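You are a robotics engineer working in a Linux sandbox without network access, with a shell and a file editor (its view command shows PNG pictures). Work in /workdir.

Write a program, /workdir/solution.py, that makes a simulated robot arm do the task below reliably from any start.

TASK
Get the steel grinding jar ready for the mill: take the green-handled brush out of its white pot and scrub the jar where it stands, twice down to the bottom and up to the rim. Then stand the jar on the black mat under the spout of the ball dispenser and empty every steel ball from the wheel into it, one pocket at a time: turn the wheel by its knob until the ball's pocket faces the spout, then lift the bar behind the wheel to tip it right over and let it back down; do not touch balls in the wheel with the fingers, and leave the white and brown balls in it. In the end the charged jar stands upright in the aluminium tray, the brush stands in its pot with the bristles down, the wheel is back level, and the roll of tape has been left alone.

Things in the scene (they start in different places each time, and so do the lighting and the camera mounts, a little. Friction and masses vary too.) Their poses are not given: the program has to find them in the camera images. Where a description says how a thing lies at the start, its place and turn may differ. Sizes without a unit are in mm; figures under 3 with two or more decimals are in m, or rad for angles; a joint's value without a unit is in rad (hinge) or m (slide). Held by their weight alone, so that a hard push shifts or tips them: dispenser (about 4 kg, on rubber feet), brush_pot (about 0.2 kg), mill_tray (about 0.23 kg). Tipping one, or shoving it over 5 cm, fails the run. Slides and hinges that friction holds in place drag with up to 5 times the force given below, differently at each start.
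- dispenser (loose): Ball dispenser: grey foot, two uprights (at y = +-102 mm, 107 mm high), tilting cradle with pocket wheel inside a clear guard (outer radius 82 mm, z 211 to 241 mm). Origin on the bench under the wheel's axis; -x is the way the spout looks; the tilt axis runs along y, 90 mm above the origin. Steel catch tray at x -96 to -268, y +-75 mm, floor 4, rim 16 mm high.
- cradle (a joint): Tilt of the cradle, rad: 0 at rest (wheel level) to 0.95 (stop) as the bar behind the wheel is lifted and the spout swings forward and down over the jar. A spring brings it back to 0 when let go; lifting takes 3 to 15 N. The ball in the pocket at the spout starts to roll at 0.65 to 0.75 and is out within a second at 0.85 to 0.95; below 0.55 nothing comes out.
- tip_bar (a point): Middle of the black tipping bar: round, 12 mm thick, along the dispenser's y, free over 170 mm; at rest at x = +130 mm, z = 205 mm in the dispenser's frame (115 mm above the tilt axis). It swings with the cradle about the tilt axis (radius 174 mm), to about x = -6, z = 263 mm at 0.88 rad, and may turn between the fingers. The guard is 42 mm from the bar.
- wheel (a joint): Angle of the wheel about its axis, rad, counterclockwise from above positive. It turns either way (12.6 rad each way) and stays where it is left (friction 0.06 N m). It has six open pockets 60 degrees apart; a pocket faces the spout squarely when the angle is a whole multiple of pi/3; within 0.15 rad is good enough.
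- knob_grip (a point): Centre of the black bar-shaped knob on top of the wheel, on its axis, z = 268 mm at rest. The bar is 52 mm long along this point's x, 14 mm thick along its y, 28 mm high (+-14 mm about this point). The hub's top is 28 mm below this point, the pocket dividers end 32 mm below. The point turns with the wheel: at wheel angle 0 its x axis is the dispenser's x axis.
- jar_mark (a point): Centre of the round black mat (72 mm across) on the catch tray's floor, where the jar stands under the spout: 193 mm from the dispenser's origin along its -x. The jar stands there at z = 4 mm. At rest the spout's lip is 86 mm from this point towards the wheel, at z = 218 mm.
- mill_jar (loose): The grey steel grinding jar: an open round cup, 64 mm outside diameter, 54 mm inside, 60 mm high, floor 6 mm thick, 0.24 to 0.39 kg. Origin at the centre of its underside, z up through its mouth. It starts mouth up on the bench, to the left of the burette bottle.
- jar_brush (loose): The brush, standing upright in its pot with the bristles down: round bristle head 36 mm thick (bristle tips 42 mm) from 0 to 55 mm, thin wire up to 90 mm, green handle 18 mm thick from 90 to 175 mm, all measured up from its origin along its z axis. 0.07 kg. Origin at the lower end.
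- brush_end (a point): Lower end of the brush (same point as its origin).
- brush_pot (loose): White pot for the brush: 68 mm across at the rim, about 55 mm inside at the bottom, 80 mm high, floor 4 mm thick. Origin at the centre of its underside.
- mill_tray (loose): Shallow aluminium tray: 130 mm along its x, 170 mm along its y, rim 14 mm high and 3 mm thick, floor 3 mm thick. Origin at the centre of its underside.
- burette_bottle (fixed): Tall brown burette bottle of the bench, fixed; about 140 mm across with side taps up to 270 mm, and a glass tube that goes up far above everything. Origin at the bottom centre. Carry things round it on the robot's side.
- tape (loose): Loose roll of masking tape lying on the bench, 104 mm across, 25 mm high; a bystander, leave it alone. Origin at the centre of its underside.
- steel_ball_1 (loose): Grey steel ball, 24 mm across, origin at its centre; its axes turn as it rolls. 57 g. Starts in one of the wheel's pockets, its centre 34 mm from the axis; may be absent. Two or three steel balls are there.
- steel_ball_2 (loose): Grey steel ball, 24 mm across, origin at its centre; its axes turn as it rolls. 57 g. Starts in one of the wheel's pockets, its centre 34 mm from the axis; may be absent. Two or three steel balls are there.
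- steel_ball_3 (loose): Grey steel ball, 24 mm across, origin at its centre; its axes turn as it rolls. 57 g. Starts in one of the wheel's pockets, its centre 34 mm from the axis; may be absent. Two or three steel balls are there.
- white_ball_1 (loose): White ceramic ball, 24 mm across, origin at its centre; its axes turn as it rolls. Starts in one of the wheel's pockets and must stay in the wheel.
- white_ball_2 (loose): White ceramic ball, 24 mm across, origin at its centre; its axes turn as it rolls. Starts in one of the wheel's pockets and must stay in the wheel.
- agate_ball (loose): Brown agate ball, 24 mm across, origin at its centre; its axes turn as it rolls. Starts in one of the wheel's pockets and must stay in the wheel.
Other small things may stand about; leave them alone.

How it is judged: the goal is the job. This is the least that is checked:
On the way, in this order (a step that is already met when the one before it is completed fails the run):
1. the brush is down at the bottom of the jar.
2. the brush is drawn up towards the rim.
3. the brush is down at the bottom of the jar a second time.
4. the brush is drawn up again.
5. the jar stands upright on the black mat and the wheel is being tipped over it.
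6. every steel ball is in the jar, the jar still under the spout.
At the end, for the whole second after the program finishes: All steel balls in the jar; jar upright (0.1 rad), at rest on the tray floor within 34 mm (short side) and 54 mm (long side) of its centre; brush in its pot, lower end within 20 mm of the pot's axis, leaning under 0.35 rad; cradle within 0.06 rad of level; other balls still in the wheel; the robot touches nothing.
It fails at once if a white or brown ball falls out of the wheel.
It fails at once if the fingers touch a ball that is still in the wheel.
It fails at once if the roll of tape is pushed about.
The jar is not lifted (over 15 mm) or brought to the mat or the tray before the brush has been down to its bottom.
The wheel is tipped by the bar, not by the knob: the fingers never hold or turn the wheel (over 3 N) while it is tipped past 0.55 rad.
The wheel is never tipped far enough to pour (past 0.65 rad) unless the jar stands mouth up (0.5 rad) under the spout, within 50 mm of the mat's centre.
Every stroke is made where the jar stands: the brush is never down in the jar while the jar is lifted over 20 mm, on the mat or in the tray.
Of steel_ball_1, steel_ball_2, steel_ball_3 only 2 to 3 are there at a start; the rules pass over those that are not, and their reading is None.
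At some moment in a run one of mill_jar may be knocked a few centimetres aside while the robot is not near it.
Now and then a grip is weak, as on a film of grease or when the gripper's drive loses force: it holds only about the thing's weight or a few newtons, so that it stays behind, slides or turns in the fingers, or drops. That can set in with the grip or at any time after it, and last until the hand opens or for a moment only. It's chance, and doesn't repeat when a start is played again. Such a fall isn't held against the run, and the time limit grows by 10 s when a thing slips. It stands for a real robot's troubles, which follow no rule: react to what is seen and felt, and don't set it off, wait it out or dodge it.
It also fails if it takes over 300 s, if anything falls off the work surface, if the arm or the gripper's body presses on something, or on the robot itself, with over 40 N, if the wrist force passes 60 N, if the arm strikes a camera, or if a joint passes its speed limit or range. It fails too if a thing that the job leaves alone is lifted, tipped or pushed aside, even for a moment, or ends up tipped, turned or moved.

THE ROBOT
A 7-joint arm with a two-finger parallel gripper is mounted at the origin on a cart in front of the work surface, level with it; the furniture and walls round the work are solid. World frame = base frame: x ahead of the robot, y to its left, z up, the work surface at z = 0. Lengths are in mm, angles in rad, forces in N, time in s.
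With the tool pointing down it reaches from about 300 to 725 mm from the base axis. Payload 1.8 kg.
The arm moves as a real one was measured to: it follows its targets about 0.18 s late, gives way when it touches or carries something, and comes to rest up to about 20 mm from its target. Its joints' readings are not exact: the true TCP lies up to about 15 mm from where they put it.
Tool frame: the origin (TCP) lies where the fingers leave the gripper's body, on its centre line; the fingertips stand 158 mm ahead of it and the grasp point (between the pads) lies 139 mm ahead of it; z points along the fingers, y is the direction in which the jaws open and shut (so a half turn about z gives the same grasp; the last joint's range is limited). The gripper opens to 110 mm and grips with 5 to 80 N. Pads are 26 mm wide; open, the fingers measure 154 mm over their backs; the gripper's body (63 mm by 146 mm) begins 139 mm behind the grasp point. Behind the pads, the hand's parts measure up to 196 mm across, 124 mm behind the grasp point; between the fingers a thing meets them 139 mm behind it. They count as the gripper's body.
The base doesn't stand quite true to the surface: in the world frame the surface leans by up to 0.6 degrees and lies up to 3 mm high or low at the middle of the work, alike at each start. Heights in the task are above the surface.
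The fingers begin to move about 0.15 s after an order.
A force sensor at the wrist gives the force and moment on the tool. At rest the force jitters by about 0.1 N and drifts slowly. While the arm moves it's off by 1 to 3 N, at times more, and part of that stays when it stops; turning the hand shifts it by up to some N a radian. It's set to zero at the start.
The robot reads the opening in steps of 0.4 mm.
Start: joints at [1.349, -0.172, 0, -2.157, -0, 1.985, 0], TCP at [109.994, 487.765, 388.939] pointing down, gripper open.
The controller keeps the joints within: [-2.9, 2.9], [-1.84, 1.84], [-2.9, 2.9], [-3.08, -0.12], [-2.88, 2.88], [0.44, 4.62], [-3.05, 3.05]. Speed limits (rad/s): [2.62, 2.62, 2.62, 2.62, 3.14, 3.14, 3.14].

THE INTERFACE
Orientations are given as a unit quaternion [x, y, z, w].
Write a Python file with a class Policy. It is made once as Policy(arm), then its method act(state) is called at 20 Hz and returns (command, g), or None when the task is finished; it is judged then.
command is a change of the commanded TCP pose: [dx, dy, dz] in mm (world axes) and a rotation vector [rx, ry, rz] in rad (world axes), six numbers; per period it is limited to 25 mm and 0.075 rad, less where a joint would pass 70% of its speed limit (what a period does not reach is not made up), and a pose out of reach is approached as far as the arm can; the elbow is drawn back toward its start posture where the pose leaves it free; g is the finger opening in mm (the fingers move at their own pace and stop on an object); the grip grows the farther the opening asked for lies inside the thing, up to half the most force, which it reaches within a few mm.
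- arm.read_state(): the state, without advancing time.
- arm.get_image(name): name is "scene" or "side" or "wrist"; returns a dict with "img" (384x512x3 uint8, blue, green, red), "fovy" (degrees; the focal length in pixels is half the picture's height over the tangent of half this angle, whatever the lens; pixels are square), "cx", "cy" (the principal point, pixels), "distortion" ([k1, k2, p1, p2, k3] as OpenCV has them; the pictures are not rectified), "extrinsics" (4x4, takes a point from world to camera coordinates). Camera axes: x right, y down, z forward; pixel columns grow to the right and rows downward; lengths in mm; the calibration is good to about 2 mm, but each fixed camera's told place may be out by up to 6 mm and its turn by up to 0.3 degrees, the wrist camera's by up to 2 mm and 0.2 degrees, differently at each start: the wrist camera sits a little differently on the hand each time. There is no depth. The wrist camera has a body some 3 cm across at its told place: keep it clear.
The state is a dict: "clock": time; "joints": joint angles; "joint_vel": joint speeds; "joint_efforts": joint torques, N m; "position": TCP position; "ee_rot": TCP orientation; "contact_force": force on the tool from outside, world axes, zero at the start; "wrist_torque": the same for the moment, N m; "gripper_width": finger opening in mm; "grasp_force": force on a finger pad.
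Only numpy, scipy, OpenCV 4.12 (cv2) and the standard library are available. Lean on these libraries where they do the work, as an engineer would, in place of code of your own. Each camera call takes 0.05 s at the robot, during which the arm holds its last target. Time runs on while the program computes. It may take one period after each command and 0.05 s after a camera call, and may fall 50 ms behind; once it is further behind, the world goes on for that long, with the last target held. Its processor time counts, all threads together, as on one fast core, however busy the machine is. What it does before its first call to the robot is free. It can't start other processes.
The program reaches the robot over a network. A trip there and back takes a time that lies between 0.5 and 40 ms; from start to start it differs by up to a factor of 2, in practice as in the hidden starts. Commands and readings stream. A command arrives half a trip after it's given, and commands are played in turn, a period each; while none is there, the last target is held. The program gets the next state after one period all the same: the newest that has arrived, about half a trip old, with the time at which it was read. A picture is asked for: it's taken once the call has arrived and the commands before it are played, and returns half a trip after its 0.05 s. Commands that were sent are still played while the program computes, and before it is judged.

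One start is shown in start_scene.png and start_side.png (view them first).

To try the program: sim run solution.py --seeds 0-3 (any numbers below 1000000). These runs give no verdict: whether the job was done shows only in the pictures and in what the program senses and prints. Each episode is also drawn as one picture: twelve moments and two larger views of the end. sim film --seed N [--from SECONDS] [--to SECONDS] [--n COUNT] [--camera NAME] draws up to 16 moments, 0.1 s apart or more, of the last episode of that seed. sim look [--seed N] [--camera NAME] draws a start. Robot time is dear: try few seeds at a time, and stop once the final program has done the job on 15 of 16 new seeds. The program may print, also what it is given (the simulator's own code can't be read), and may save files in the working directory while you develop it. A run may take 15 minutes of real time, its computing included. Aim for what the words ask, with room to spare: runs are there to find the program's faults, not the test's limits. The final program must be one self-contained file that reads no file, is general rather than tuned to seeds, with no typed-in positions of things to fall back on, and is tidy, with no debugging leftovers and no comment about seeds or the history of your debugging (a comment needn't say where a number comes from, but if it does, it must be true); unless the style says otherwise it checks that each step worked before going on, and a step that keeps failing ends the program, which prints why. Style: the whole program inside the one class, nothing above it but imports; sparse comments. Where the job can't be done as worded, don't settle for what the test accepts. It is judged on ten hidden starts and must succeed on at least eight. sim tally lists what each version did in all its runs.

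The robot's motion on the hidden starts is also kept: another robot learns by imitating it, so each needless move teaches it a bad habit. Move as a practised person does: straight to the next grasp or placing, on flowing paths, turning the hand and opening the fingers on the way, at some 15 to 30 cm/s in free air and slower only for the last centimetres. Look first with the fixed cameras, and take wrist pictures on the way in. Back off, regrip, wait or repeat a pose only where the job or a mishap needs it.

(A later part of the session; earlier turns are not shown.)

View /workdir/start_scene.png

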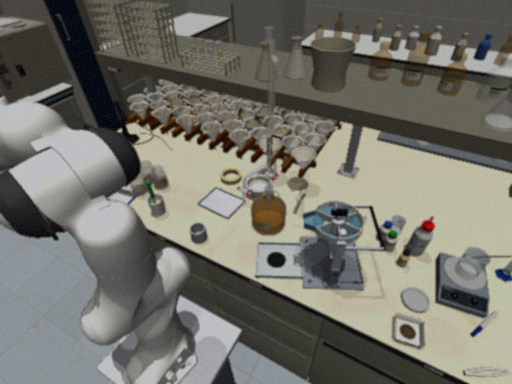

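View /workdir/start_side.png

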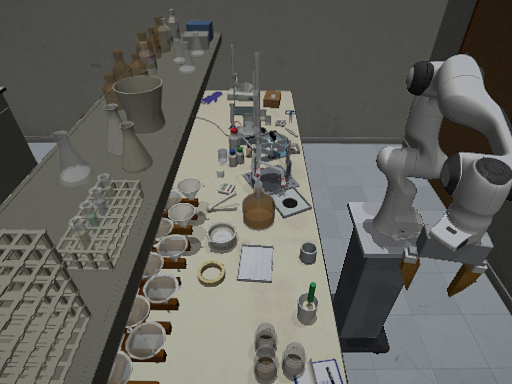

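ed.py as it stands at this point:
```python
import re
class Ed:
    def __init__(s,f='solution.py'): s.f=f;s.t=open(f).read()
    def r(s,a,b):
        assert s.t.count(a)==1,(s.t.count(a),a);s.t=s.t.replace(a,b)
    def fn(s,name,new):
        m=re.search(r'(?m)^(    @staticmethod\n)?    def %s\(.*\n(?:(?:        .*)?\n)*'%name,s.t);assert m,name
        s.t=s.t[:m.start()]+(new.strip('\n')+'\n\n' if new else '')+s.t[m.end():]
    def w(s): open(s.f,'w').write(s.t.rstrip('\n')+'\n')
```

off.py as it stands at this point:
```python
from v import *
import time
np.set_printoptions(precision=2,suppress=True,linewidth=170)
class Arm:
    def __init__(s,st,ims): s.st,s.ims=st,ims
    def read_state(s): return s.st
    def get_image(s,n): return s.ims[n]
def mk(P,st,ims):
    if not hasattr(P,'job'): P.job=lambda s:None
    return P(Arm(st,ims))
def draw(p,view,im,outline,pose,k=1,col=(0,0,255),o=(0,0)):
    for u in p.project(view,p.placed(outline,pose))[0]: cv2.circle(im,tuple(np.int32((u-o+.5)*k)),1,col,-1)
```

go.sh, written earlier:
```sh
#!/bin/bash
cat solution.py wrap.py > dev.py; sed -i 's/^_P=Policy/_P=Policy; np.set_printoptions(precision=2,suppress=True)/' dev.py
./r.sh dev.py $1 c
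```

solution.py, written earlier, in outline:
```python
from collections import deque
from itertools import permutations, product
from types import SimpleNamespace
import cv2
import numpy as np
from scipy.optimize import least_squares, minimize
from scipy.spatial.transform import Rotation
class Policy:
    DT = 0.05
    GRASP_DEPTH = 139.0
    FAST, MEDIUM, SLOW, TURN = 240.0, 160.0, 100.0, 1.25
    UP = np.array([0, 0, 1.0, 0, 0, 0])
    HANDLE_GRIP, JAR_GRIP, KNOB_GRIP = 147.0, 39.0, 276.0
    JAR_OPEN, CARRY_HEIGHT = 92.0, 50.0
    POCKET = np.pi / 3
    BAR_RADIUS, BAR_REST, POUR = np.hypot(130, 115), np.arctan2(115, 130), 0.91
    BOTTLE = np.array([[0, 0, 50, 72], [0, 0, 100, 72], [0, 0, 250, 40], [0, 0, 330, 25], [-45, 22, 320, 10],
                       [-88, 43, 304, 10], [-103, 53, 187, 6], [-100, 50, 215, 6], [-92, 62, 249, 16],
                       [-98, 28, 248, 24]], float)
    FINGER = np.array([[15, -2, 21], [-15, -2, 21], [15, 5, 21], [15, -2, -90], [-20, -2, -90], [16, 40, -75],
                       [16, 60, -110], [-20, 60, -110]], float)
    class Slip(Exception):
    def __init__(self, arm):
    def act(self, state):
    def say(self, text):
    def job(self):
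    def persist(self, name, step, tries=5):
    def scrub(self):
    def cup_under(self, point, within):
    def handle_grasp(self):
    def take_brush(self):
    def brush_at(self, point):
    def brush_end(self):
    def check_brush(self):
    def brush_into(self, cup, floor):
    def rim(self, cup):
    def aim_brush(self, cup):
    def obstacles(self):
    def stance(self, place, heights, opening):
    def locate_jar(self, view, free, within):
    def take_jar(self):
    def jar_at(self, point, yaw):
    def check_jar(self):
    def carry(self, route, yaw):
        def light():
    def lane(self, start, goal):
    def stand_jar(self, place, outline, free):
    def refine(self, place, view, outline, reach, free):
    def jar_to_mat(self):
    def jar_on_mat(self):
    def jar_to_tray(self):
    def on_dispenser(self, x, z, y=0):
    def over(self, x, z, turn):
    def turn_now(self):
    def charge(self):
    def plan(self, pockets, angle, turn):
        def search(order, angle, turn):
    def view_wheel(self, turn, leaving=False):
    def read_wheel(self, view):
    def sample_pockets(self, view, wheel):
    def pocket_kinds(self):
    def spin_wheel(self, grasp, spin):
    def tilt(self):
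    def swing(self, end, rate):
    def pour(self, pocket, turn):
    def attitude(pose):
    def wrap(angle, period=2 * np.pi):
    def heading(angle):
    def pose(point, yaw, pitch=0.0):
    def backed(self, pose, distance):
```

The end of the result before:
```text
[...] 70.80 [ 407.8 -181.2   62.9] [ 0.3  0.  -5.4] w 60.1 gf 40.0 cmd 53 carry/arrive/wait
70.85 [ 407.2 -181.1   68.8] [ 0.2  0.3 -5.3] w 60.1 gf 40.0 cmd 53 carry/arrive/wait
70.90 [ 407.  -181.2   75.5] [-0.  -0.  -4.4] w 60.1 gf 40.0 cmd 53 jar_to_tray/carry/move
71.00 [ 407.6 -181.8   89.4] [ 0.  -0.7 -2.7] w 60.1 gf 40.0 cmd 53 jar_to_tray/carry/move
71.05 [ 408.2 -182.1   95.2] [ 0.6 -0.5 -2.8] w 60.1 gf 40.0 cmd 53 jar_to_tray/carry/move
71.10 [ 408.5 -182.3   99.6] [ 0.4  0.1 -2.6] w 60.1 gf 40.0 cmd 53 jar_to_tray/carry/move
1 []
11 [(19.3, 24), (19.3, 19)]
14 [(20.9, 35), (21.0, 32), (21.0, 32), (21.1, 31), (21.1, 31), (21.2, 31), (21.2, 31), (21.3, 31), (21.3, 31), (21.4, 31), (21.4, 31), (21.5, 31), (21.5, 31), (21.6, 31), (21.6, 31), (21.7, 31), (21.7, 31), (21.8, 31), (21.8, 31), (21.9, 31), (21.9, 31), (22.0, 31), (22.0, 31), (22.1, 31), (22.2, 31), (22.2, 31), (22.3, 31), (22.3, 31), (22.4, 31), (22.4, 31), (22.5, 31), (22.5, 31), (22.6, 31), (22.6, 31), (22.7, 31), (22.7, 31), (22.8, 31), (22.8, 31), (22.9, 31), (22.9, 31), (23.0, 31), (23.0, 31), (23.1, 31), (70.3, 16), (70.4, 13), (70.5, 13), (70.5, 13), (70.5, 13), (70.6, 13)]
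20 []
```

```bash
cd /workdir; python3 - <<'E'
from ed import Ed
e=Ed()
e.fn('jar_on_mat','''
    def mat_brightness(self, view, mat):
        return self.sample(view.image[..., 1], self.project(view, mat[:3] + self.MAT_DISC[None]))[0]

    def jar_on_mat(self):
        """A jar that has been moved bares the black mat to one of the fixed cameras."""
        bare = [np.mean(self.mat_brightness(self.look(name), mat) < 1.15 * black + 6)
                for name, (mat, black) in self.mat_seen.items()]
        self.say(f"DBG on mat {np.array(bare)}")
        self.jar_moved = max(bare) > 0.15
        return not self.jar_moved
''')
e.r('''    class Slip(''','''    MAT_DISC = np.array([[x, y, 4] for x in range(-28, 29, 4) for y in range(-28, 29, 4) if x * x + y * y < 850], float)

    class Slip(''')
e.r('''        self.mat_seen = {"scene": mat, "side": self.fit(side, self.ring(36, 4), mat, [30, 30, 0, 0], "xy")[0]}
''','''        self.mat_seen = {}
        for view in views:
            seen = self.fit(view, self.ring(36, 4), mat, [30, 30, 0, 0], "xy")[0]
            self.mat_seen[view.name] = seen, np.median(self.mat_brightness(view, seen))
''')
e.r('self.mat_seen["scene"][:3]','self.mat_seen["scene"][0][:3]')
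e.r('''        if view.name == "wrist":
            return np.vstack([self.ring(32, 60, 40), self.ring(27, 60, 40)])
        toward = np.arctan2(*(view.eye - place[:3])[1::-1])
''','''        toward = np.arctan2(*(view.eye - place[:3])[1::-1])
        if view.name == "wrist":
            return np.vstack([self.ring(32, 60, 40), self.ring(27, 60, 40),
                              self.ring(32, 0, 13, arc=(toward - 1, toward + 1))])
''')
e.r("weight = view.clear / (size * (size + 0.04))",'weight = view.clear / (size * (size + (0.025 if view.name == "wrist" else 0.04)))')
e.r('''        place, match = self.fit(view, self.jar_outline(view, self.jar), self.jar, [66, 66, 0, 0], "xy")
''','''        near, far = (self.fit(view, self.jar_outline(view, self.jar), self.jar, [reach, reach, 0, 0], "xy")
                     for reach in (16, 66))
        self.say(f"DBG near {near[1]:.2f} far {far[1]:.2f}")
        place, match = near if near[1] > 0.7 * far[1] else far
''')
e.fn('refine','''
    def see_mat(self, view, reach):
        """Refines the mat's place from the rim of its tray and from as much of its own black edge as shows."""
        places = self.grid(self.mat, [reach, reach, 0, 0], [1, 1, 1, 1])
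        light = np.where(view.clear, np.log(view.image[..., 1] + 10.0), np.nan).astype(np.float32)
        outer, inner = (self.sample(light, self.project(view, self.placed(self.ring(radius, 4, 48), places)))
                        for radius in (37.5, 34.5))
        black = np.nanpercentile(inner, 0.5) + 0.3 if np.isfinite(inner).any() else 0
        edge = np.nansum(np.clip(outer - inner, 0, 0.6) * (inner < black), axis=1) / 48
        rim = self.match(view, np.vstack([self.box(-75, 97, 75, 16), self.box(-72.5, 94.5, 72.5, 16)]), places)
        best = np.argmax(3 * edge + rim)
        self.say(f"DBG mat {places[best] - self.mat} edge {edge[best]:.3f} rim {rim[best]:.2f}")
        self.mat[:] = places[best]

    def see_tray(self, view, reach):
        seen, match = self.fit(view, self.box(-64, 64, 84, 14, 18), self.tray, [reach, reach, 0, 0], "xyr")
        self.say(f"DBG tray {seen - self.tray} {match:.2f}")
        if match > 0.15:
            self.tray[:] = seen
''')
e.fn('catch_outline','')
e.fn('stand_jar','''
    def stand_jar(self, place, see):
        """Refines place with the jar in hand over it, stands the jar there, lets go and looks at it.

        Returns the jar's offset from place, in the frame of place.
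        """
        place[2] = self.jar[2] - 2
        yield from self.move(self.goal - 8 * self.UP, 40)
        yield from self.arrive(12)
        see((yield from self.check_jar()), 26)
        bottom = self.jar_at(place[:3] + [0, 0, 4], self.yaw)
        self.jar[:3] = place[:3] + [0, 0, 4]
        yield from self.move(bottom + 18 * self.UP, 70)
        touched = yield from self.touch_down(bottom)
        self.say(f"DBG down {touched} {self.hand() - bottom}")
        self.jar[:3] += (self.hand() - bottom)[:3]
        yield from self.release(self.JAR_OPEN)
        yield from self.move(self.backed(self.goal, 60), self.MEDIUM)
        yield from self.move(self.pose(self.goal[:3] + [0, 0, 55], self.yaw), 200)
        view = self.look("wrist")
        if not self.locate_jar(view, "xyz", np.inf):
            raise self.Slip("the jar does not stand where it was put")
        self.cover(view, self.placed(np.vstack([self.ring(33, 0), self.ring(33, 60)]), self.jar)[0])
        place[2] = self.jar[2] - 4
        see(view, 16)
        offset = Rotation.from_euler("z", -place[3]).apply((self.jar - place)[:3])[:2]
        self.say(f"DBG stands {offset}")
        return offset
''')
e.fn('jar_to_mat','''
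    def jar_to_mat(self):
        yield from self.take_jar()
        # Just beyond the mat's middle, its edge shows past the jar.
        beyond = self.mat[:3] + 8 * self.heading(self.mat[3])
        near = np.linalg.norm((self.jar - self.mat)[:2]) < 90
        yield from self.carry([self.mat[:2]] if near else self.lane(self.jar, beyond), self.mat[3] + np.pi)
        offset = yield from self.stand_jar(self.mat, self.see_mat)
        if np.linalg.norm(offset) > 8.5:
            raise self.Slip("the jar is not in the middle of the mat")
        yield from self.move(self.pose(np.r_[self.goal[:2], 305], self.yaw))
        yield from self.move(self.over(-120, 350, np.pi))
''')
e.r('self.stand_jar(self.tray, self.box(-64, 64, 84, 14, 18), "xyr")','self.stand_jar(self.tray, self.see_tray)')
e.r('''        hand = self.hand()
        self.gripped = self.carried = self.attitude(hand).inv().apply(self.jar[:3] - hand[:3]) * [1, 0, 1]
''','''        view = self.look("wrist")
        place, match = self.fit(view, self.jar_outline(view, self.jar), self.jar, [8, 8, 5, 0], "xyz")
        self.say(f"DBG gripped {place - self.jar} {match:.2f}")
        self.jar[:] = place
        self.gripped = self.carried = (place[:3] - view.grasp) @ view.tool
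''')
e.r("match < 0.25 or expected[2] - place[2] > 9","match < 0.22 or expected[2] - place[2] > 7")
e.r("self.move(target - 12 * self.UP, 40, pressed)","self.move(target - 17 * self.UP, 40, pressed)")
e.r("size - 6 < widths[1] < size + 4","size - 8.5 < widths[1] < size + 4")
e.r('''                yield from self.move(self.over(-150, 340, np.pi))
''','''                self.opening = self.JAR_OPEN
                yield from self.move(self.over(-170, 335, np.pi))
                yield from self.move(self.over(-193, 290, np.pi), self.MEDIUM)
                self.locate_jar(self.look("wrist"), "xy", np.inf)
''')
e.r('''        """Tips the wheel by its bar, provided that the steel ball faces the spout and the jar is under it."""
''','''        """Tips the wheel by its bar, provided that the steel ball faces the spout and the jar is under it."""
        if not self.jar_on_mat():
            return
''')
e.r("self.swing(0.48, 0.9)","self.swing(0.56, 0.9)")
e.r('''                yield from self.view_wheel(self.turn_now() - np.sign(self.turn_now()))
''','''                yield from self.view_wheel(self.next_turn())
''')
e.r('''            kinds = self.pocket_kinds()
            steel = [k for k in range(6) if kinds[k] == "steel"]
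            last = not steel and kinds.count("unseen") == 1
            turn = self.plan(steel, self.angle, self.turn_now())[1] if steel else np.pi if last else self.turn_now()
            yield from self.view_wheel(turn, leaving=last)
''','''            kinds = self.pocket_kinds()
            yield from self.view_wheel(self.next_turn(), leaving="steel" not in kinds and kinds.count("unseen") == 1)
''')
e.r('''    def plan(self''','''    def next_turn(self):
        """How to hold the hand over the wheel: for the next ball, else so that the knob hides no unseen pocket."""
        kinds = self.pocket_kinds()
        steel = [k for k in range(6) if kinds[k] == "steel"]
        if steel:
            return self.plan(steel, self.angle, self.turn_now())[1]
        unseen = self.angle + np.pi + self.POCKET * np.flatnonzero(np.array(kinds) == "unseen")
        turns = np.linspace(np.pi, -np.pi / 2, 19)
        return turns[np.argmin((np.abs(self.wrap(turns[:, None] - unseen)) > 1.7).sum(1))]

    def plan(self''')
e.w()
E
cat > t7.py <<'E'
from off import *
from solution import Policy
import sys
for s in sys.argv[1:]:
    log,ims=pickle.load(open(f'd/c{s}.pkl','rb'))
    p=mk(Policy,log[0][0],{x[1]:x[3] for x in ims[:3]});p.survey();print('seed',s,[b for _,b in p.mat_seen.values()])
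    j=[x for x in ims if x[0]=='jar_on_mat']
    for a,b in zip(j[::2],j[1::2]): p.arm.ims.update({a[1]:a[3],b[1]:b[3]});p.state=a[2];p.jar_on_mat()
    cj=[x for x in ims if x[0]=='stand_jar' or x[0]=='check_jar'];m0=p.mat.copy()
    for k in [i for i,x in enumerate(cj) if x[0]=='stand_jar'][:-1]:
        for x,inh in ((cj[k-1],1),(cj[k],0)):
            p.arm.ims['wrist']=x[3];p.state=x[2];v=p.look('wrist');g=np.r_[v.grasp-[0,0,39],0] if inh else m0+[0,-10,8,0]
            q,m=p.fit(v,p.jar_outline(v,g),g,[8,8,10,0] if inh else [30,30,5,0],'xyz');p.cover(v,p.placed(np.vstack([p.ring(33.5,0),p.ring(33.5,60)]),q)[0])
            p.mat=m0+[0,0,5,0];t=time.process_time();p.see_mat(v,26);print('     jar match %.2f'%m,time.process_time()-t)
E
python3 t7.py 1 14 20 11
```

```text
seed 1 [np.float64(25.0), np.float64(28.0)]
 33.7 s  DBG on mat [0.   0.06]
 45.9 s  DBG on mat [0.27 0.84]
 66.8 s  DBG on mat [0.   0.06]
 78.4 s  DBG on mat [0.   0.06]
 20.7 s  DBG mat [ -2. -11.   0.   0.] edge 0.000 rim 0.29
     jar match 0.51 0.04906482500000009
 22.7 s  DBG mat [ -2. -13.   0.   0.] edge 0.188 rim 0.28
     jar match 0.69 0.043636205000000095
 25.8 s  DBG mat [ -2. -13.   0.   0.] edge 0.200 rim 0.27
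     jar match 0.51 0.042922914000000034
 27.9 s  DBG mat [ -3. -13.   0.   0.] edge 0.234 rim 0.32
     jar match 0.66 0.04105548000000003
 53.5 s  DBG mat [ -4. -14.   0.   0.] edge 0.156 rim 0.28
     jar match 0.49 0.04130070000000008
 55.6 s  DBG mat [ -3. -13.   0.   0.] edge 0.274 rim 0.35
     jar match 0.67 0.041626011000000185
 58.9 s  DBG mat [ -3. -13.   0.   0.] edge 0.193 rim 0.29
     jar match 0.50 0.0391682579999999
 61.0 s  DBG mat [ -3. -13.   0.   0.] edge 0.257 rim 0.29
     jar match 0.67 0.04133407100000008
seed 14 [np.float64(47.0), np.float64(23.0)]
 30.0 s  DBG on mat [0.9  0.91]
 46.0 s  DBG on mat [0.03 0.05]
 61.2 s  DBG on mat [0.04 0.04]
 22.0 s  DBG mat [  2. -13.   0.   0.] edge 0.134 rim 0.31
     jar match 0.41 0.03714505800000012
 24.0 s  DBG mat [  3. -13.   0.   0.] edge 0.264 rim 0.32
     jar match 0.54 0.0359902980000002
 37.8 s  DBG mat [  2. -14.   0.   0.] edge 0.188 rim 0.25
     jar match 0.47 0.03474801699999985
 39.9 s  DBG mat [  2. -13.   0.   0.] edge 0.280 rim 0.35
     jar match 0.53 0.035261867
seed 20 [np.float64(22.0), np.float64(32.0)]
 33.4 s  DBG on mat [0.05 0.1 ]
 49.3 s  DBG on mat [0.03 0.07]
 22.3 s  DBG mat [-1. -5.  0.  0.] edge 0.175 rim 0.31
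     jar match 0.45 0.037240917999999734
 24.2 s  DBG mat [ 0. -5.  0.  0.] edge 0.163 rim 0.35
     jar match 0.65 0.03484873699999991
seed 11 [np.float64(19.0), np.float64(47.0)]
 34.4 s  DBG on mat [0.39 0.21]
 49.9 s  DBG on mat [0.   0.05]
 64.6 s  DBG on mat [0.   0.03]
 23.9 s  DBG mat [ 9. -6.  0.  0.] edge 0.088 rim 0.36
     jar match 0.46 0.03504431499999994
 25.8 s  DBG mat [11. -7.  0.  0.] edge 0.263 rim 0.43
     jar match 0.70 0.03440877599999981
 42.0 s  DBG mat [ 11. -10.   0.   0.] edge 0.038 rim 0.31
     jar match 0.52 0.03367418500000019
 44.1 s  DBG mat [ 9. -9.  0.  0.] edge 0.163 rim 0.40
     jar match 0.72 0.03499666800000023
```

```bash
cd /workdir; sed -i 's/max(bare) > 0.15/max(bare) > 0.22/' solution.py; time ./go.sh 0,2,3,9,12,17,22,23 > /dev/null; grep -v -E "in hand \[.*slid -?[01]\.|greys|DBG wheel|stance|DBG bar|DBG grip [0-9.]+ 40|drawn|TAG|printed" last.log | cut -c1-130
```

```text
seed 0: ran (90.62 s, 0.2 s of it while the program computed)
  peaks (forces smoothed over 0.04 s; joint_speed as a share of its limit): {'wrist_N': 9.11, 'joint_speed': 0.44}
      2.0 s  DBG pot [ 13.95 -11.76   1.69   0.  ] 0.58
      2.0 s  DBG brush [-1.29  2.89  4.01] [-0.01 -0.02  1.  ]
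      3.5 s  DBG gripped (array([  5.68,  -0.06, 146.24]), array([-0.04,  0.  , -1.  ])) 3.2
      5.2 s  DBG near 0.44 far 0.44
      5.2 s  DBG jar [-1.58 -0.28  0.    0.  ] 0.44
      7.0 s  DBG touched True at 0.1 lateral [ 2.24 -0.61]
      9.0 s  DBG touched True at 0.1 lateral [0.04 0.13]
     12.3 s  DBG touched True at 0.2 lateral [-0.26  2.81]
     13.1 s  DBG brush back [0.29 3.1  4.2 ] [ 0.   -0.02  1.  ]
     14.2 s  DBG near 0.69 far 0.69
     14.2 s  DBG jar [-1.83  0.93  1.61  0.  ] 0.70
     15.6 s  DBG gripped [ 0.74  2.52 -0.22  0.  ] 0.43
     16.4 s  DBG jar in hand [-0.66  3.27  0.78  0.  ] 0.45
     19.1 s  DBG jar in hand [ -1.53   1.51 -14.21   0.  ] 0.30
     20.3 s  standing the jar on the mat: the jar slid in the fingers
     21.0 s  DBG near 0.29 far 0.29
     21.0 s  DBG jar [ 0.58  9.48 -9.43  0.  ] 0.33
     22.5 s  DBG grip 60.1 42
     22.5 s  DBG gripped [-0.01  0.11  0.64  0.  ] 0.28
     23.2 s  DBG jar in hand [-0.58  0.42 -1.54  0.  ] 0.28
     23.6 s  DBG jar in hand [-0.87  2.21 10.87  0.  ] 0.31
     23.6 s  DBG mat [  2. -11.   0.   0.] edge 0.000 rim 0.29
     24.8 s  DBG down True [-1.18 -0.48  8.92  0.   -0.    0.01]
     25.6 s  DBG near 0.39 far 0.39
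     25.6 s  DBG jar [ 3.86 -1.46  2.91  0.  ] 0.43
     25.6 s  DBG mat [0. 0. 0. 0.] edge 0.213 rim 0.31
     25.6 s  DBG stands [2.02 2.62]
     27.6 s  pockets: steel, white, steel, unseen, steel, agate
     27.6 s  DBG on mat [0.   0.03]
     31.8 s  DBG on mat [0.01 0.03]
     33.5 s  DBG tilt 0.928
     37.4 s  pockets: unseen, white, steel, white, steel, agate
     41.4 s  DBG on mat [0.   0.01]
     45.0 s  DBG on mat [0.   0.01]
     46.8 s  DBG tilt 0.922
     51.5 s  pockets: empty, white, steel, white, empty, agate
     55.6 s  DBG on mat [0.7 0.6]
     55.6 s  the jar has been moved off the mat
     57.8 s  DBG near 0.37 far 0.54
     57.8 s  DBG jar [  7.16 -44.53   0.     0.  ] 0.54
     58.9 s  DBG near 0.41 far 0.41
     58.9 s  DBG jar [3.78 5.19 0.12 0.  ] 0.40
     60.4 s  DBG gripped [ 0.2   1.93 -0.99  0.  ] 0.29
     61.1 s  DBG jar in hand [ 0.02 -2.28 -3.27  0.  ] 0.29
     61.8 s  DBG jar in hand [ 1.05 -0.09  0.37  0.  ] 0.36
     61.8 s  DBG mat [ 1. -1.  0.  0.] edge 0.237 rim 0.21
     63.1 s  DBG down True [-0.74 -0.39 -1.99 -0.   -0.   -0.  ]
     64.0 s  DBG near 0.38 far 0.38
     64.0 s  DBG jar [ 0.62 -1.96  0.2   0.  ] 0.38
     64.0 s  DBG mat [0. 1. 0. 0.] edge 0.188 rim 0.34
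     64.0 s  DBG stands [ 3.35 -0.23]
     66.7 s  pockets: empty, white, steel, white, empty, agate
     66.7 s  DBG on mat [0.   0.05]
     70.3 s  DBG on mat [0.   0.06]
     72.0 s  DBG tilt 0.925
     75.9 s  pockets: empty, white, empty, white, empty, agate
     77.7 s  DBG near 0.47 far 0.47
     77.7 s  DBG jar [-2.05  4.73  0.98  0.  ] 0.48
     79.1 s  DBG gripped [0.53 3.41 0.62 0.  ] 0.25
     79.9 s  DBG jar in hand [  0.26   3.61 -35.25   0.  ] 0.29
     80.1 s  standing the jar in the tray: the jar slid in the fingers
     80.5 s  DBG near 0.38 far 0.38
     80.5 s  DBG jar [-8.   -7.05 -1.78  0.  ] 0.40
     82.0 s  DBG gripped [-0.46  0.89 -0.32  0.  ] 0.28
     82.7 s  DBG jar in hand [0.05 0.49 0.15 0.  ] 0.30
     86.4 s  DBG jar in hand [ 0.55 -0.2  -0.16  0.  ] 0.44
     86.4 s  DBG tray [  6.96 -12.61   0.    -0.01] 0.50
     87.8 s  DBG down True [ 1.29  0.98 -3.43 -0.   -0.   -0.  ]
     88.7 s  DBG near 0.68 far 0.68
     88.7 s  DBG jar [0.62 0.57 0.67 0.  ] 0.69
     88.7 s  DBG tray [-1.32  1.68  0.    0.  ] 0.54
     88.7 s  DBG stands [ 3.21 -0.24]
     89.2 s  finished
seed 2: ran (84.92 s, 0.2 s of it while the program computed)
  peaks (forces smoothed over 0.04 s; joint_speed as a share of its limit): {'wrist_N': 15.46, 'joint_speed': 0.42}
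      2.2 s  DBG pot [  5.03 -17.3   -0.25   0.  ] 0.64
      2.2 s  DBG brush [-0.71  2.8   4.06] [-0.01 -0.02  1.  ]
      3.7 s  DBG gripped (array([  6.21,   0.4 , 146.98]), array([-0.03, -0.01, -1.  ])) 5.5
      6.2 s  DBG near 0.27 far 0.27
      6.2 s  DBG jar [-1.36 -6.38  0.    0.  ] 0.27
      8.1 s  DBG touched True at 0.2 lateral [ 2.25 -0.01]
     10.2 s  DBG touched True at 0.2 lateral [ 0.62 -0.09]
     14.2 s  DBG touched True at 0.6 lateral [ 1.42 -0.08]
     15.0 s  DBG brush back [0.99 0.48 4.15] [ 0.01 -0.04  1.  ]
     16.6 s  DBG near 0.79 far 0.79
     16.6 s  DBG jar [0.23 2.65 1.22 0.  ] 0.80
     18.1 s  DBG gripped [-1.5   1.82  0.8   0.  ] 0.50
     18.8 s  DBG jar in hand [-0.78  0.69  0.6   0.  ] 0.47
     20.7 s  DBG jar in hand [-0.54  1.01  0.88  0.  ] 0.47
     20.7 s  DBG mat [  8. -18.   0.   0.] edge 0.000 rim 0.44
     21.9 s  DBG down True [ 2.8  0.6  3.4  0.  -0.  -0. ]
     22.8 s  DBG near 0.69 far 0.69
     22.8 s  DBG jar [ 1.46 -2.83  1.08  0.  ] 0.69
     22.8 s  DBG mat [-2.  2.  0.  0.] edge 0.288 rim 0.41
     22.8 s  DBG stands [5.92 4.7 ]
     24.7 s  pockets: white, steel, agate, unseen, steel, white
     28.2 s  DBG on mat [0.02 0.1 ]
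     31.4 s  DBG on mat [0.02 0.09]
     33.2 s  DBG tilt 0.921
     37.9 s  pockets: white, empty, agate, steel, steel, white
     42.8 s  DBG on mat [0.01 0.09]
     46.0 s  DBG on mat [0.02 0.08]
     47.8 s  DBG tilt 0.919
     51.2 s  pockets: white, empty, agate, steel, empty, white
     54.5 s  DBG on mat [0.73 0.76]
     54.5 s  the jar has been moved off the mat
     55.6 s  DBG near 0.44 far 0.71
     55.6 s  DBG jar [ 27.04 -27.9    0.     0.  ] 0.71
     56.7 s  DBG near 0.75 far 0.75
     56.7 s  DBG jar [ 3.86  5.1  -0.17  0.  ] 0.75
     58.1 s  DBG gripped [ 0.08  2.84 -0.4   0.  ] 0.46
     58.9 s  DBG jar in hand [ 0.11  0.37 -0.06  0.  ] 0.46
     59.5 s  DBG jar in hand [ 1.37 -0.34 -0.19  0.  ] 0.50
     59.5 s  DBG mat [-1.  1.  0.  0.] edge 0.325 rim 0.32
     60.8 s  DBG down True [ 0.54  0.29 -2.52  0.   -0.   -0.01]
     61.7 s  DBG near 0.68 far 0.68
     61.7 s  DBG jar [-0.19 -2.25  0.45  0.  ] 0.68
     61.7 s  DBG mat [ 0. -1.  0.  0.] edge 0.275 rim 0.43
     61.7 s  DBG stands [1.02 0.04]
     64.4 s  pockets: white, empty, agate, steel, empty, white
     64.4 s  DBG on mat [0. 0.]
     67.7 s  DBG on mat [0. 0.]
     69.4 s  DBG tilt 0.920
     73.3 s  pockets: white, empty, agate, empty, empty, white
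     75.1 s  DBG near 0.75 far 0.75
     75.1 s  DBG jar [-1.37 -2.34  0.41  0.  ] 0.75
     76.6 s  DBG gripped [-0.04  2.24 -1.17  0.  ] 0.50
     77.3 s  DBG jar in hand [ 0.21  0.12 -0.46  0.  ] 0.50
     80.6 s  DBG jar in hand [ 0.2  -0.23 -0.49  0.  ] 0.55
     80.6 s  DBG tray [ 12.7  -21.4    0.     0.01] 0.43
     82.1 s  DBG down True [ 0.92  2.27 -3.59 -0.   -0.   -0.  ]
     83.0 s  DBG near 0.77 far 0.77
     83.0 s  DBG jar [ 0.87 -0.21  1.56  0.  ] 0.78
     83.0 s  DBG tray [-0.5  -1.13  0.   -0.  ] 0.54
     83.0 s  DBG stands [2.72 2.83]
     83.5 s  finished
seed 3: ran (77.19 s, 0.18 s of it while the program computed)
  peaks (forces smoothed over 0.04 s; joint_speed as a share of its limit): {'wrist_N': 13.39, 'joint_speed': 0.43}
      1.9 s  DBG pot [14.46 -2.62  4.26  0.  ] 0.48
      1.9 s  DBG brush [-3.37  3.63  4.1 ] [-0.   -0.01  1.  ]
      3.4 s  DBG gripped (array([  5.2 ,  -0.73, 147.68]), array([-0.03,  0.  , -1.  ])) 5.3
      5.8 s  DBG near 0.21 far 0.21
      5.8 s  DBG jar [-8.3  -2.48  0.    0.  ] 0.21
      7.4 s  DBG touched True at -0.5 lateral [3.03 0.17]
      9.5 s  DBG touched True at -0.6 lateral [ 0.37 -0.05]
     13.8 s  DBG touched True at 0.1 lateral [0.14 1.62]
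     14.6 s  DBG brush back [1.8  1.72 4.23] [-0.02 -0.    1.  ]
     16.3 s  DBG near 0.53 far 0.53
     16.3 s  DBG jar [ 1.44 -4.3  -1.05  0.  ] 0.53
     17.7 s  DBG gripped [-1.93  2.85  0.22  0.  ] 0.42
     18.4 s  DBG jar in hand [-0.38 -0.7  -0.15  0.  ] 0.43
     20.9 s  DBG jar in hand [ 0.25  0.22 -0.27  0.  ] 0.42
     20.9 s  DBG mat [ 3. -8.  0.  0.] edge 0.000 rim 0.31
     22.1 s  DBG down True [ 2.09  0.55  1.88  0.    0.   -0.  ]
     23.0 s  DBG near 0.48 far 0.48
     23.0 s  DBG jar [ 0.1  -1.89  0.57  0.  ] 0.48
     23.0 s  DBG mat [-4. -2.  0.  0.] edge 0.200 rim 0.36
     23.0 s  DBG stands [2.  5.9]
     24.9 s  pockets: steel, empty, white, unseen, agate, steel
     27.3 s  DBG on mat [0.06 0.1 ]
     31.4 s  DBG on mat [0.01 0.08]
     33.1 s  DBG tilt 0.926
     37.0 s  pockets: unseen, empty, white, white, agate, steel
     40.3 s  DBG on mat [0.05 0.1 ]
     43.6 s  DBG on mat [0.06 0.79]
     45.6 s  the jar has been moved off the mat
     47.1 s  DBG near 0.37 far 0.52
     47.1 s  DBG jar [-6.89 -2.93  0.    0.  ] 0.37
     48.2 s  DBG near 0.20 far 0.48
     48.2 s  DBG jar [-40.12  -3.38  -0.21   0.  ] 0.50
     48.5 s  DBG near 0.48 far 0.48
     48.5 s  DBG jar [ 0.34  0.97 -0.21  0.  ] 0.48
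     50.2 s  DBG gripped [0.47 2.43 0.33 0.  ] 0.36
     51.0 s  DBG jar in hand [ 0.71 -0.05 -0.14  0.  ] 0.38
     51.8 s  DBG jar in hand [ 0.6  -0.04 -0.44  0.  ] 0.40
     51.8 s  DBG mat [0. 0. 0. 0.] edge 0.175 rim 0.33
     53.0 s  DBG down True [ 1.67 -0.2  -2.54 -0.    0.   -0.  ]
     54.0 s  DBG near 0.45 far 0.45
     54.0 s  DBG jar [-0.32 -1.17  1.13  0.  ] 0.46
     54.0 s  DBG mat [1. 0. 0. 0.] edge 0.250 rim 0.32
     54.0 s  DBG stands [ 1.39 -0.26]
     56.5 s  pockets: unseen, empty, white, white, agate, steel
     56.5 s  DBG on mat [0.01 0.06]
     59.9 s  DBG on mat [0.   0.06]
     61.6 s  DBG tilt 0.925
     65.5 s  pockets: empty, empty, white, white, agate, empty
     67.5 s  DBG near 0.47 far 0.47
     67.5 s  DBG jar [-2.33  4.    0.    0.  ] 0.46
     69.0 s  DBG gripped [ 1.51 -3.24 -0.6   0.  ] 0.40
     69.7 s  DBG jar in hand [ 0.36  0.05 -0.45  0.  ] 0.43
     73.1 s  DBG jar in hand [-0.11  0.14 -0.06  0.  ] 0.38
     73.1 s  DBG tray [  9.22 -12.08   0.     0.01] 0.42
     74.5 s  DBG down True [ 1.56  1.44 -3.02 -0.   -0.    0.  ]
     75.4 s  DBG near 0.54 far 0.54
     75.4 s  DBG jar [ 0.95 -0.22 -0.1   0.  ] 0.54
     75.4 s  DBG tray [ 0.21 -1.94  0.   -0.01] 0.55
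     75.4 s  DBG stands [2.49 3.02]
     75.8 s  finished
seed 9: ran (82.23 s, 0.17 s of it while the program computed)
  peaks (forces smoothed over 0.04 s; joint_speed as a share of its limit): {'wrist_N': 11.72, 'joint_speed': 0.45}
      2.0 s  DBG pot [ 13.63 -12.59  -8.21   0.  ] 0.57
      2.0 s  DBG brush [-2.53  0.93  4.07] [-0.01 -0.04  1.  ]
      3.7 s  DBG gripped (array([ 32.15,   0.41, 143.31]), array([-0.22, -0.  , -0.98])) 0.5
      6.2 s  DBG near 0.33 far 0.33
      6.2 s  DBG jar [ -4.94 -11.19   0.     0.  ] 0.33
      8.1 s  DBG touched True at 1.0 lateral [1.56 0.33]
     10.2 s  DBG touched True at 1.1 lateral [-2.46  1.65]
     14.6 s  DBG touched True at 1.3 lateral [-0.13  1.02]
     15.4 s  DBG brush back [0.33 1.68 4.23] [-0.01 -0.08  1.  ]
     17.0 s  DBG near 0.53 far 0.53
     17.0 s  DBG jar [-1.5   5.49 11.46  0.  ] 0.70
     18.4 s  DBG gripped [-1.31  1.24  0.45  0.  ] 0.55
     19.2 s  DBG jar in hand [-0.59 -0.19 -0.23  0.  ] 0.52
     21.3 s  DBG jar in hand [ 0.78 -1.73 -2.25  0.  ] 0.49
     21.3 s  DBG mat [  5. -11.   0.   0.] edge 0.224 rim 0.26
     22.5 s  DBG down True [ 1.25 -0.33 -0.39  0.01 -0.   -0.  ]
     23.4 s  DBG near 0.60 far 0.60
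     23.4 s  DBG jar [ 1.25 -0.84  1.21  0.  ] 0.60
     23.4 s  DBG mat [0. 0. 0. 0.] edge 0.285 rim 0.38
     23.4 s  DBG stands [2.2  1.68]
     25.5 s  pockets: steel, agate, white, unseen, steel, white
     25.5 s  DBG on mat [0.01 0.1 ]
     29.6 s  DBG on mat [0.01 0.11]
     31.4 s  DBG tilt 0.927
     35.2 s  pockets: unseen, agate, white, steel, steel, white
     39.4 s  DBG on mat [0.   0.07]
     43.0 s  DBG on mat [0.   0.09]
     44.8 s  DBG tilt 0.925
     48.2 s  pockets: unseen, agate, white, steel, empty, white
     51.5 s  DBG on mat [0.08 0.72]
     51.5 s  the jar has been moved off the mat
     52.6 s  DBG near 0.38 far 0.58
     52.6 s  DBG jar [-30.97 -33.2    0.     0.  ] 0.58
     53.8 s  DBG near 0.60 far 0.60
     53.8 s  DBG jar [ 1.92  3.41 -2.96  0.  ] 0.59
     55.3 s  DBG gripped [-0.36  2.45  2.81  0.  ] 0.48
     56.1 s  DBG jar in hand [ 0.05  0.16 -0.12  0.  ] 0.48
     56.8 s  DBG jar in hand [0.19 0.31 0.4  0.  ] 0.44
     56.8 s  DBG mat [-3. -2.  0.  0.] edge 0.124 rim 0.34
     58.1 s  DBG down True [ 1.5  -0.14 -1.71 -0.    0.   -0.  ]
     59.0 s  DBG near 0.62 far 0.62
     59.0 s  DBG jar [ 0.03 -1.27  0.58  0.  ] 0.63
     59.0 s  DBG mat [ 1. -1.  0.  0.] edge 0.244 rim 0.42
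     59.0 s  DBG stands [0.61 0.28]
     61.7 s  pockets: empty, agate, white, steel, empty, white
     61.7 s  DBG on mat [0.   0.08]
     65.0 s  DBG on mat [0.   0.09]
     66.8 s  DBG tilt 0.926
     70.6 s  pockets: empty, agate, white, empty, empty, white
     72.5 s  DBG near 0.55 far 0.55
     72.5 s  DBG jar [-3.36  3.41  0.68  0.  ] 0.55
     73.9 s  DBG gripped [ 2.52 -3.47 -2.46  0.  ] 0.39
     74.7 s  DBG jar in hand [-0.2   0.6   0.68  0.  ] 0.42
     78.0 s  DBG jar in hand [-0.22  0.96  1.84  0.  ] 0.50
     78.0 s  DBG tray [  7.04 -20.46   0.    -0.  ] 0.51
     79.5 s  DBG down True [ 0.26  1.06 -1.33 -0.   -0.   -0.  ]
     80.4 s  DBG near 0.69 far 0.69
     80.4 s  DBG jar [ 0.88 -0.41  0.96  0.  ] 0.70
     80.4 s  DBG tray [ 1.07 -1.82  0.   -0.01] 0.61
     80.4 s  DBG stands [0.31 2.44]
     80.9 s  finished
seed 12: ran (75.38 s, 0.15 s of it while the program computed)
  peaks (forces smoothed over 0.04 s; joint_speed as a share of its limit): {'wrist_N': 15.69, 'joint_speed': 0.43}
      2.1 s  DBG pot [16.74 -8.45 -3.38  0.  ] 0.53
      2.1 s  DBG brush [-2.75  5.14  4.09] [-0.01 -0.02  1.  ]
      3.7 s  DBG gripped (array([  5.35,  -0.61, 149.17]), array([-0.04, -0.  , -1.  ])) 4.0
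      6.1 s  DBG in hand [  6.46  -1.08 151.81] [-0.04  0.   -1.  ] slid 2.7
      6.1 s  DBG near 0.37 far 0.37
      6.1 s  DBG jar [-9.28 -2.26  0.    0.  ] 0.37
      7.8 s  DBG touched True at 0.1 lateral [ 2.66 -0.64]
      8.6 s  DBG in hand [  6.59  -1.49 151.93] [-0.04  0.   -1.  ] slid 2.8
      9.9 s  DBG touched True at 0.1 lateral [ 0.21 -0.06]
     10.4 s  DBG in hand [  6.59  -1.56 151.87] [-0.04  0.   -1.  ] slid 2.7
     12.1 s  DBG in hand [  6.47  -1.22 152.12] [-0.04  0.   -1.  ] slid 3.0
     13.8 s  DBG touched True at 0.5 lateral [ 0.73 -0.32]
     14.6 s  DBG brush back [ 0.45 -0.69  4.19] [-0.   -0.01  1.  ]
     16.3 s  DBG near 0.68 far 0.68
     16.3 s  DBG jar [18.   31.02  4.73  0.  ] 0.71
     16.6 s  DBG near 0.70 far 0.70
     16.6 s  DBG jar [-0.59  0.77  0.23  0.  ] 0.70
     18.1 s  DBG gripped [2.19 2.54 2.15 0.  ] 0.52
     18.8 s  DBG jar in hand [-0.06 -0.41 -0.09  0.  ] 0.51
     21.4 s  DBG jar in hand [-0.52  0.23 -0.37  0.  ] 0.48
     21.4 s  DBG mat [-1. -7.  0.  0.] edge 0.113 rim 0.32
     22.6 s  DBG down True [ 1.87  1.48  1.64  0.    0.   -0.01]
     23.5 s  DBG near 0.72 far 0.72
     23.5 s  DBG jar [ 1.22 -1.85 -0.66  0.  ] 0.72
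     23.5 s  DBG mat [1. 0. 0. 0.] edge 0.213 rim 0.43
     23.5 s  DBG stands [1.05 1.85]
     25.5 s  pockets: steel, white, agate, unseen, steel, steel
     25.5 s  DBG on mat [0.   0.03]
     29.6 s  DBG on mat [0.   0.03]
     31.3 s  DBG tilt 0.933
     35.3 s  pockets: unseen, white, agate, white, steel, steel
     38.6 s  DBG on mat [0.   0.02]
     42.0 s  DBG on mat [0.   0.03]
     43.8 s  DBG tilt 0.929
     47.3 s  pockets: unseen, white, agate, white, steel, empty
     50.6 s  DBG on mat [0.   0.02]
     53.9 s  DBG on mat [0.   0.02]
     55.7 s  DBG tilt 0.927
     60.9 s  pockets: empty, white, agate, white, empty, empty
     66.1 s  DBG near 0.71 far 0.71
     66.1 s  DBG jar [0.08 1.04 2.77 0.  ] 0.73
     67.5 s  DBG gripped [-1.34  1.79 -2.09  0.  ] 0.46
     68.2 s  DBG jar in hand [-0.36 -0.02  0.83  0.  ] 0.47
     71.3 s  DBG jar in hand [-0.12  0.26  1.27  0.  ] 0.50
     71.3 s  DBG tray [ 6.63 -5.51  0.    0.  ] 0.54
     72.6 s  DBG down True [ 2.7   0.86 -1.62 -0.01 -0.   -0.  ]
     73.5 s  DBG near 0.73 far 0.73
     73.5 s  DBG jar [ 1.02  0.11 -0.17  0.  ] 0.73
     73.5 s  DBG tray [-0.32 -0.18  0.   -0.  ] 0.64
     73.5 s  DBG stands [3.95 1.45]
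     74.0 s  finished
seed 17: ran (86.77 s, 0.1 s of it while the program computed)
  peaks (forces smoothed over 0.04 s; joint_speed as a share of its limit): {'wrist_N': 13.03, 'joint_speed': 0.43}
      2.2 s  DBG pot [13.67  3.26  4.14  0.  ] 0.55
      2.2 s  DBG brush [0.3  1.68 4.08] [-0.   -0.01  1.  ]
      3.6 s  DBG gripped (array([  3.93,  -0.74, 148.31]), array([-0.02, -0.  , -1.  ])) 3.9
      5.5 s  DBG near 0.29 far 0.29
      5.5 s  DBG jar [-3.81 -5.42  0.    0.  ] 0.29
      7.3 s  DBG touched True at -0.0 lateral [2.6 0. ]
      9.3 s  DBG touched True at 0.0 lateral [0.47 0.29]
     12.7 s  DBG touched True at 0.1 lateral [0.62 1.29]
     13.5 s  DBG brush back [2.48 1.37 4.2 ] [-0.01 -0.02  1.  ]
     14.7 s  DBG near 0.71 far 0.71
     14.7 s  DBG jar [-1.07 -4.99 -1.78  0.  ] 0.72
     16.2 s  DBG gripped [-3.05  2.34  1.55  0.  ] 0.52
     16.9 s  DBG jar in hand [-0.05 -0.26 -0.22  0.  ] 0.52
     19.3 s  DBG jar in hand [ 0.48  0.32 -0.32  0.  ] 0.49
     19.3 s  DBG mat [11. -1.  0.  0.] edge 0.081 rim 0.13
     20.5 s  DBG down True [ 1.91  0.09  1.97  0.    0.   -0.  ]
     21.4 s  DBG near 0.71 far 0.71
     21.4 s  DBG jar [ 0.51 -2.02 -0.98  0.  ] 0.72
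     21.4 s  DBG mat [-13. -13.   0.   0.] edge 0.200 rim 0.44
     21.4 s  DBG stands [-4.59 18.41]
     21.4 s  standing the jar on the mat: the jar is not in the middle of the mat
     21.6 s  DBG near 0.70 far 0.70
     21.6 s  DBG jar [-0.36 -0.7  -0.9   0.  ] 0.70
     23.4 s  DBG gripped [1.74 2.94 2.19 0.  ] 0.48
     24.1 s  DBG jar in hand [ 0.36 -0.73 -0.39  0.  ] 0.49
     24.7 s  DBG jar in hand [ 0.84 -0.7  -1.1   0.  ] 0.49
     24.7 s  DBG mat [0. 0. 0. 0.] edge 0.138 rim 0.36
     26.0 s  DBG down True [ 1.59 -1.95 -3.08  0.   -0.01 -0.  ]
     26.9 s  DBG near 0.68 far 0.68
     26.9 s  DBG jar [ 0.04 -0.86  0.96  0.  ] 0.69
     26.9 s  DBG mat [0. 0. 0. 0.] edge 0.250 rim 0.42
     26.9 s  DBG stands [3.21 0.48]
     28.8 s  pockets: steel, white, steel, unseen, white, steel
     28.8 s  DBG on mat [0.31 0.76]
     28.8 s  the jar has been moved off the mat
     29.9 s  DBG near 0.44 far 0.58
     29.9 s  DBG jar [-1.7   0.02  0.    0.  ] 0.44
     31.0 s  DBG near 0.34 far 0.62
     31.0 s  DBG jar [-24.98 -38.28   0.03   0.  ] 0.62
     31.4 s  DBG near 0.51 far 0.51
     31.4 s  DBG jar [-0.46  0.66 -0.71  0.  ] 0.52
     32.8 s  DBG gripped [0.25 1.61 0.22 0.  ] 0.48
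     33.6 s  DBG jar in hand [-0.05  0.04  0.74  0.  ] 0.48
     34.3 s  DBG jar in hand [ 0.36 -0.09  0.7   0.  ] 0.47
     34.3 s  DBG mat [0. 0. 0. 0.] edge 0.163 rim 0.37
     35.5 s  DBG down True [ 1.08 -1.02 -1.75 -0.    0.    0.  ]
     36.4 s  DBG near 0.71 far 0.71
     36.4 s  DBG jar [ 0.58 -1.21 -0.35  0.  ] 0.71
     36.4 s  DBG mat [ 1. -1.  0.  0.] edge 0.263 rim 0.35
     36.4 s  DBG stands [1.38 0.16]
     39.1 s  pockets: steel, white, steel, agate, white, steel
     39.1 s  DBG on mat [0.   0.01]
     42.7 s  DBG on mat [0.01 0.01]
     44.5 s  DBG tilt 0.922
     48.4 s  pockets: unseen, white, steel, agate, white, steel
     52.6 s  DBG on mat [0.   0.01]
     56.1 s  DBG on mat [0.   0.01]
     57.9 s  DBG tilt 0.919
     61.4 s  pockets: unseen, white, empty, agate, white, steel
     62.7 s  DBG grip 12.1 41
     66.3 s  DBG on mat [0. 0.]
     69.8 s  DBG on mat [0. 0.]
     71.7 s  DBG tilt 0.923
     75.5 s  pockets: empty, white, empty, agate, white, empty
     77.5 s  DBG near 0.64 far 0.64
     77.5 s  DBG jar [-2.22  2.92  1.32  0.  ] 0.65
     79.0 s  DBG gripped [-1.11  1.57 -1.49  0.  ] 0.45
     79.8 s  DBG jar in hand [0.79 0.57 0.38 0.  ] 0.46
     82.7 s  DBG jar in hand [ 0.13 -0.07  0.58  0.  ] 0.49
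     82.7 s  DBG tray [7.4  0.51 0.   0.01] 0.51
     84.1 s  DBG down True [ 2.99 -0.93 -3.03 -0.   -0.01 -0.  ]
     85.0 s  DBG near 0.72 far 0.72
     85.0 s  DBG jar [ 1.88  0.45 -0.09  0.  ] 0.72
     85.0 s  DBG tray [ 0.69 -0.67  0.   -0.03] 0.66
     85.0 s  DBG stands [4.1  0.88]
     85.5 s  finished
seed 22: ran (65.38 s, 0.12 s of it while the program computed)
  peaks (forces smoothed over 0.04 s; joint_speed as a share of its limit): {'wrist_N': 12.11, 'joint_speed': 0.4}
      1.9 s  DBG pot [15.29 -3.14  1.33  0.  ] 0.60
      1.9 s  DBG brush [1.07 2.01 4.09] [-0.   -0.01  1.  ]
      3.4 s  DBG gripped (array([  4.29,   0.03, 148.54]), array([-0.03, -0.  , -1.  ])) 5.3
      6.4 s  DBG near 0.22 far 0.22
      6.4 s  DBG jar [ 3.01 -4.9   0.    0.  ] 0.22
      8.4 s  DBG touched True at -0.8 lateral [ 2.66 -0.04]
     10.6 s  DBG touched True at -0.6 lateral [1.17 0.02]
     15.2 s  DBG touched True at 0.2 lateral [ 1.68 -0.35]
     15.9 s  DBG brush back [2.63 0.08 4.22] [-0.01 -0.05  1.  ]
     18.1 s  DBG near 0.67 far 0.67
     18.1 s  DBG jar [-2.42  2.7   1.26  0.  ] 0.68
     19.6 s  DBG gripped [-1.4   1.47 -1.01  0.  ] 0.48
     20.3 s  DBG jar in hand [-0.09 -0.55 -0.19  0.  ] 0.49
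     22.4 s  DBG jar in hand [ 0.27  0.28 -0.13  0.  ] 0.48
     22.4 s  DBG mat [ 12. -10.   0.   0.] edge 0.013 rim 0.28
     23.6 s  DBG down True [ 3.23 -0.42  2.22  0.   -0.   -0.  ]
     24.5 s  DBG near 0.70 far 0.70
     24.5 s  DBG jar [ 0.06 -2.31 -0.68  0.  ] 0.70
     24.5 s  DBG mat [-3.  0.  0.  0.] edge 0.225 rim 0.39
     24.5 s  DBG stands [5.1  4.59]
     26.5 s  pockets: empty, agate, steel, unseen, steel, white
     32.4 s  DBG on mat [0.14 0.14]
     36.1 s  DBG on mat [0.14 0.15]
     37.8 s  DBG tilt 0.924
     41.3 s  pockets: empty, agate, steel, unseen, empty, white
     42.6 s  DBG grip 12.1 45
     45.3 s  DBG on mat [0.1  0.11]
     48.6 s  DBG on mat [0.11 0.11]
     50.4 s  DBG tilt 0.925
     54.2 s  pockets: empty, agate, empty, white, empty, white
     56.3 s  DBG near 0.68 far 0.68
     56.3 s  DBG jar [-2.25 -0.55  0.5   0.  ] 0.69
     57.7 s  DBG gripped [-0.28  1.87 -0.16  0.  ] 0.49
     58.5 s  DBG jar in hand [-0.7   0.21  0.6   0.  ] 0.45
     61.3 s  DBG jar in hand [-0.29  0.19  0.73  0.  ] 0.48
     61.3 s  DBG tray [15.48 -1.96  0.    0.  ] 0.49
     62.7 s  DBG down True [ 1.96  0.59 -2.66 -0.   -0.   -0.  ]
     63.6 s  DBG near 0.70 far 0.70
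     63.6 s  DBG jar [ 1.42 -0.37  0.82  0.  ] 0.71
     63.6 s  DBG tray [-0.29  0.41  0.   -0.  ] 0.60
     63.6 s  DBG stands [ 3.58 -0.83]
     64.1 s  finished
seed 23: ran (89.4 s, 0.15 s of it while the program computed)
  peaks (forces smoothed over 0.04 s; joint_speed as a share of its limit): {'wrist_N': 15.94, 'joint_speed': 0.43}
      1.9 s  DBG pot [16.91 -1.6   5.23  0.  ] 0.64
      1.9 s  DBG brush [-2.04  2.44  4.08] [-0.01 -0.02  1.  ]
      3.4 s  DBG gripped (array([  3.68,   1.35, 148.33]), array([-0.02, -0.01, -1.  ])) 4.2
      5.8 s  DBG near 0.28 far 0.28
      5.8 s  DBG jar [-6.53 -8.32  0.    0.  ] 0.28
      7.7 s  DBG touched True at -0.9 lateral [ 2.61 -0.83]
      9.9 s  DBG touched True at -1.0 lateral [0.7  0.16]
     13.8 s  DBG touched True at -0.3 lateral [0.88 0.18]
     14.5 s  DBG brush back [2.2  0.08 4.19] [-0.03  0.    1.  ]
     16.3 s  DBG near 0.70 far 0.70
     16.3 s  DBG jar [-1.76  1.02 -1.64  0.  ] 0.70
     17.7 s  DBG gripped [-1.8   2.96  0.21  0.  ] 0.49
     18.5 s  DBG jar in hand [-0.08 -0.25  0.88  0.  ] 0.48
     20.8 s  DBG jar in hand [-0.03  0.29  0.34  0.  ] 0.50
     20.8 s  DBG mat [  0. -13.   0.   0.] edge 0.000 rim 0.37
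     21.9 s  DBG down True [ 1.56  2.38  2.37  0.    0.   -0.  ]
     22.8 s  DBG near 0.68 far 0.68
     22.8 s  DBG jar [ 0.96 -2.17 -0.38  0.  ] 0.68
     22.8 s  DBG mat [2. 2. 0. 0.] edge 0.250 rim 0.41
     22.8 s  DBG stands [ 1.86 -0.04]
     24.8 s  pockets: white, agate, steel, unseen, steel, white
     30.6 s  DBG on mat [0. 0.]
     33.8 s  DBG on mat [0. 0.]
     35.6 s  DBG tilt 0.923
     39.0 s  pockets: white, agate, steel, unseen, empty, white
     43.1 s  DBG on mat [0.18 0.71]
     43.1 s  the jar has been moved off the mat
     45.2 s  DBG near 0.41 far 0.66
     45.2 s  DBG jar [-44.02  -2.58   0.     0.  ] 0.66
     46.4 s  DBG near 0.76 far 0.76
     46.4 s  DBG jar [ 1.92  4.28 -1.18  0.  ] 0.78
     47.9 s  DBG gripped [0.94 3.32 2.03 0.  ] 0.50
     48.6 s  DBG jar in hand [0.15 0.06 0.55 0.  ] 0.53
     49.4 s  DBG jar in hand [0.09 0.05 0.08 0.  ] 0.51
     49.4 s  DBG mat [0. 0. 0. 0.] edge 0.163 rim 0.37
     50.6 s  DBG down True [ 0.6   0.06 -2.46 -0.   -0.   -0.  ]
     51.5 s  DBG near 0.68 far 0.68
     51.5 s  DBG jar [ 0.89 -1.26 -0.38  0.  ] 0.68
     51.5 s  DBG mat [0. 0. 0. 0.] edge 0.250 rim 0.38
     51.5 s  DBG stands [1.6  1.06]
     54.2 s  pockets: white, agate, steel, unseen, empty, white
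     54.2 s  DBG on mat [0. 0.]
     57.8 s  DBG on mat [0. 0.]
     59.6 s  DBG tilt 0.919
     63.4 s  pockets: white, agate, empty, steel, empty, white
     68.3 s  DBG on mat [0. 0.]
     72.4 s  DBG on mat [0. 0.]
     74.2 s  DBG tilt 0.917
     78.0 s  pockets: white, agate, empty, empty, empty, white
     79.8 s  DBG near 0.74 far 0.74
     79.8 s  DBG jar [-1.8  -1.19  0.57  0.  ] 0.74
     81.3 s  DBG gripped [-0.43  2.87 -0.85  0.  ] 0.51
     82.0 s  DBG jar in hand [0.01 0.46 0.95 0.  ] 0.51
     85.4 s  DBG jar in hand [ 0.04 -0.02  0.65  0.  ] 0.49
     85.4 s  DBG tray [ 7.4  -6.83  0.    0.  ] 0.60
     86.7 s  DBG down True [ 2.75  1.06 -2.24 -0.   -0.   -0.  ]
     87.6 s  DBG near 0.71 far 0.71
     87.6 s  DBG jar [ 1.01  0.38 -0.15  0.  ] 0.71
     87.6 s  DBG tray [-0.37 -1.63  0.   -0.  ] 0.62
     87.6 s  DBG stands [4.07 3.13]
     88.0 s  finished
8 run

real	6m18.277s
user	0m0.046s
sys	0m0.021s
```

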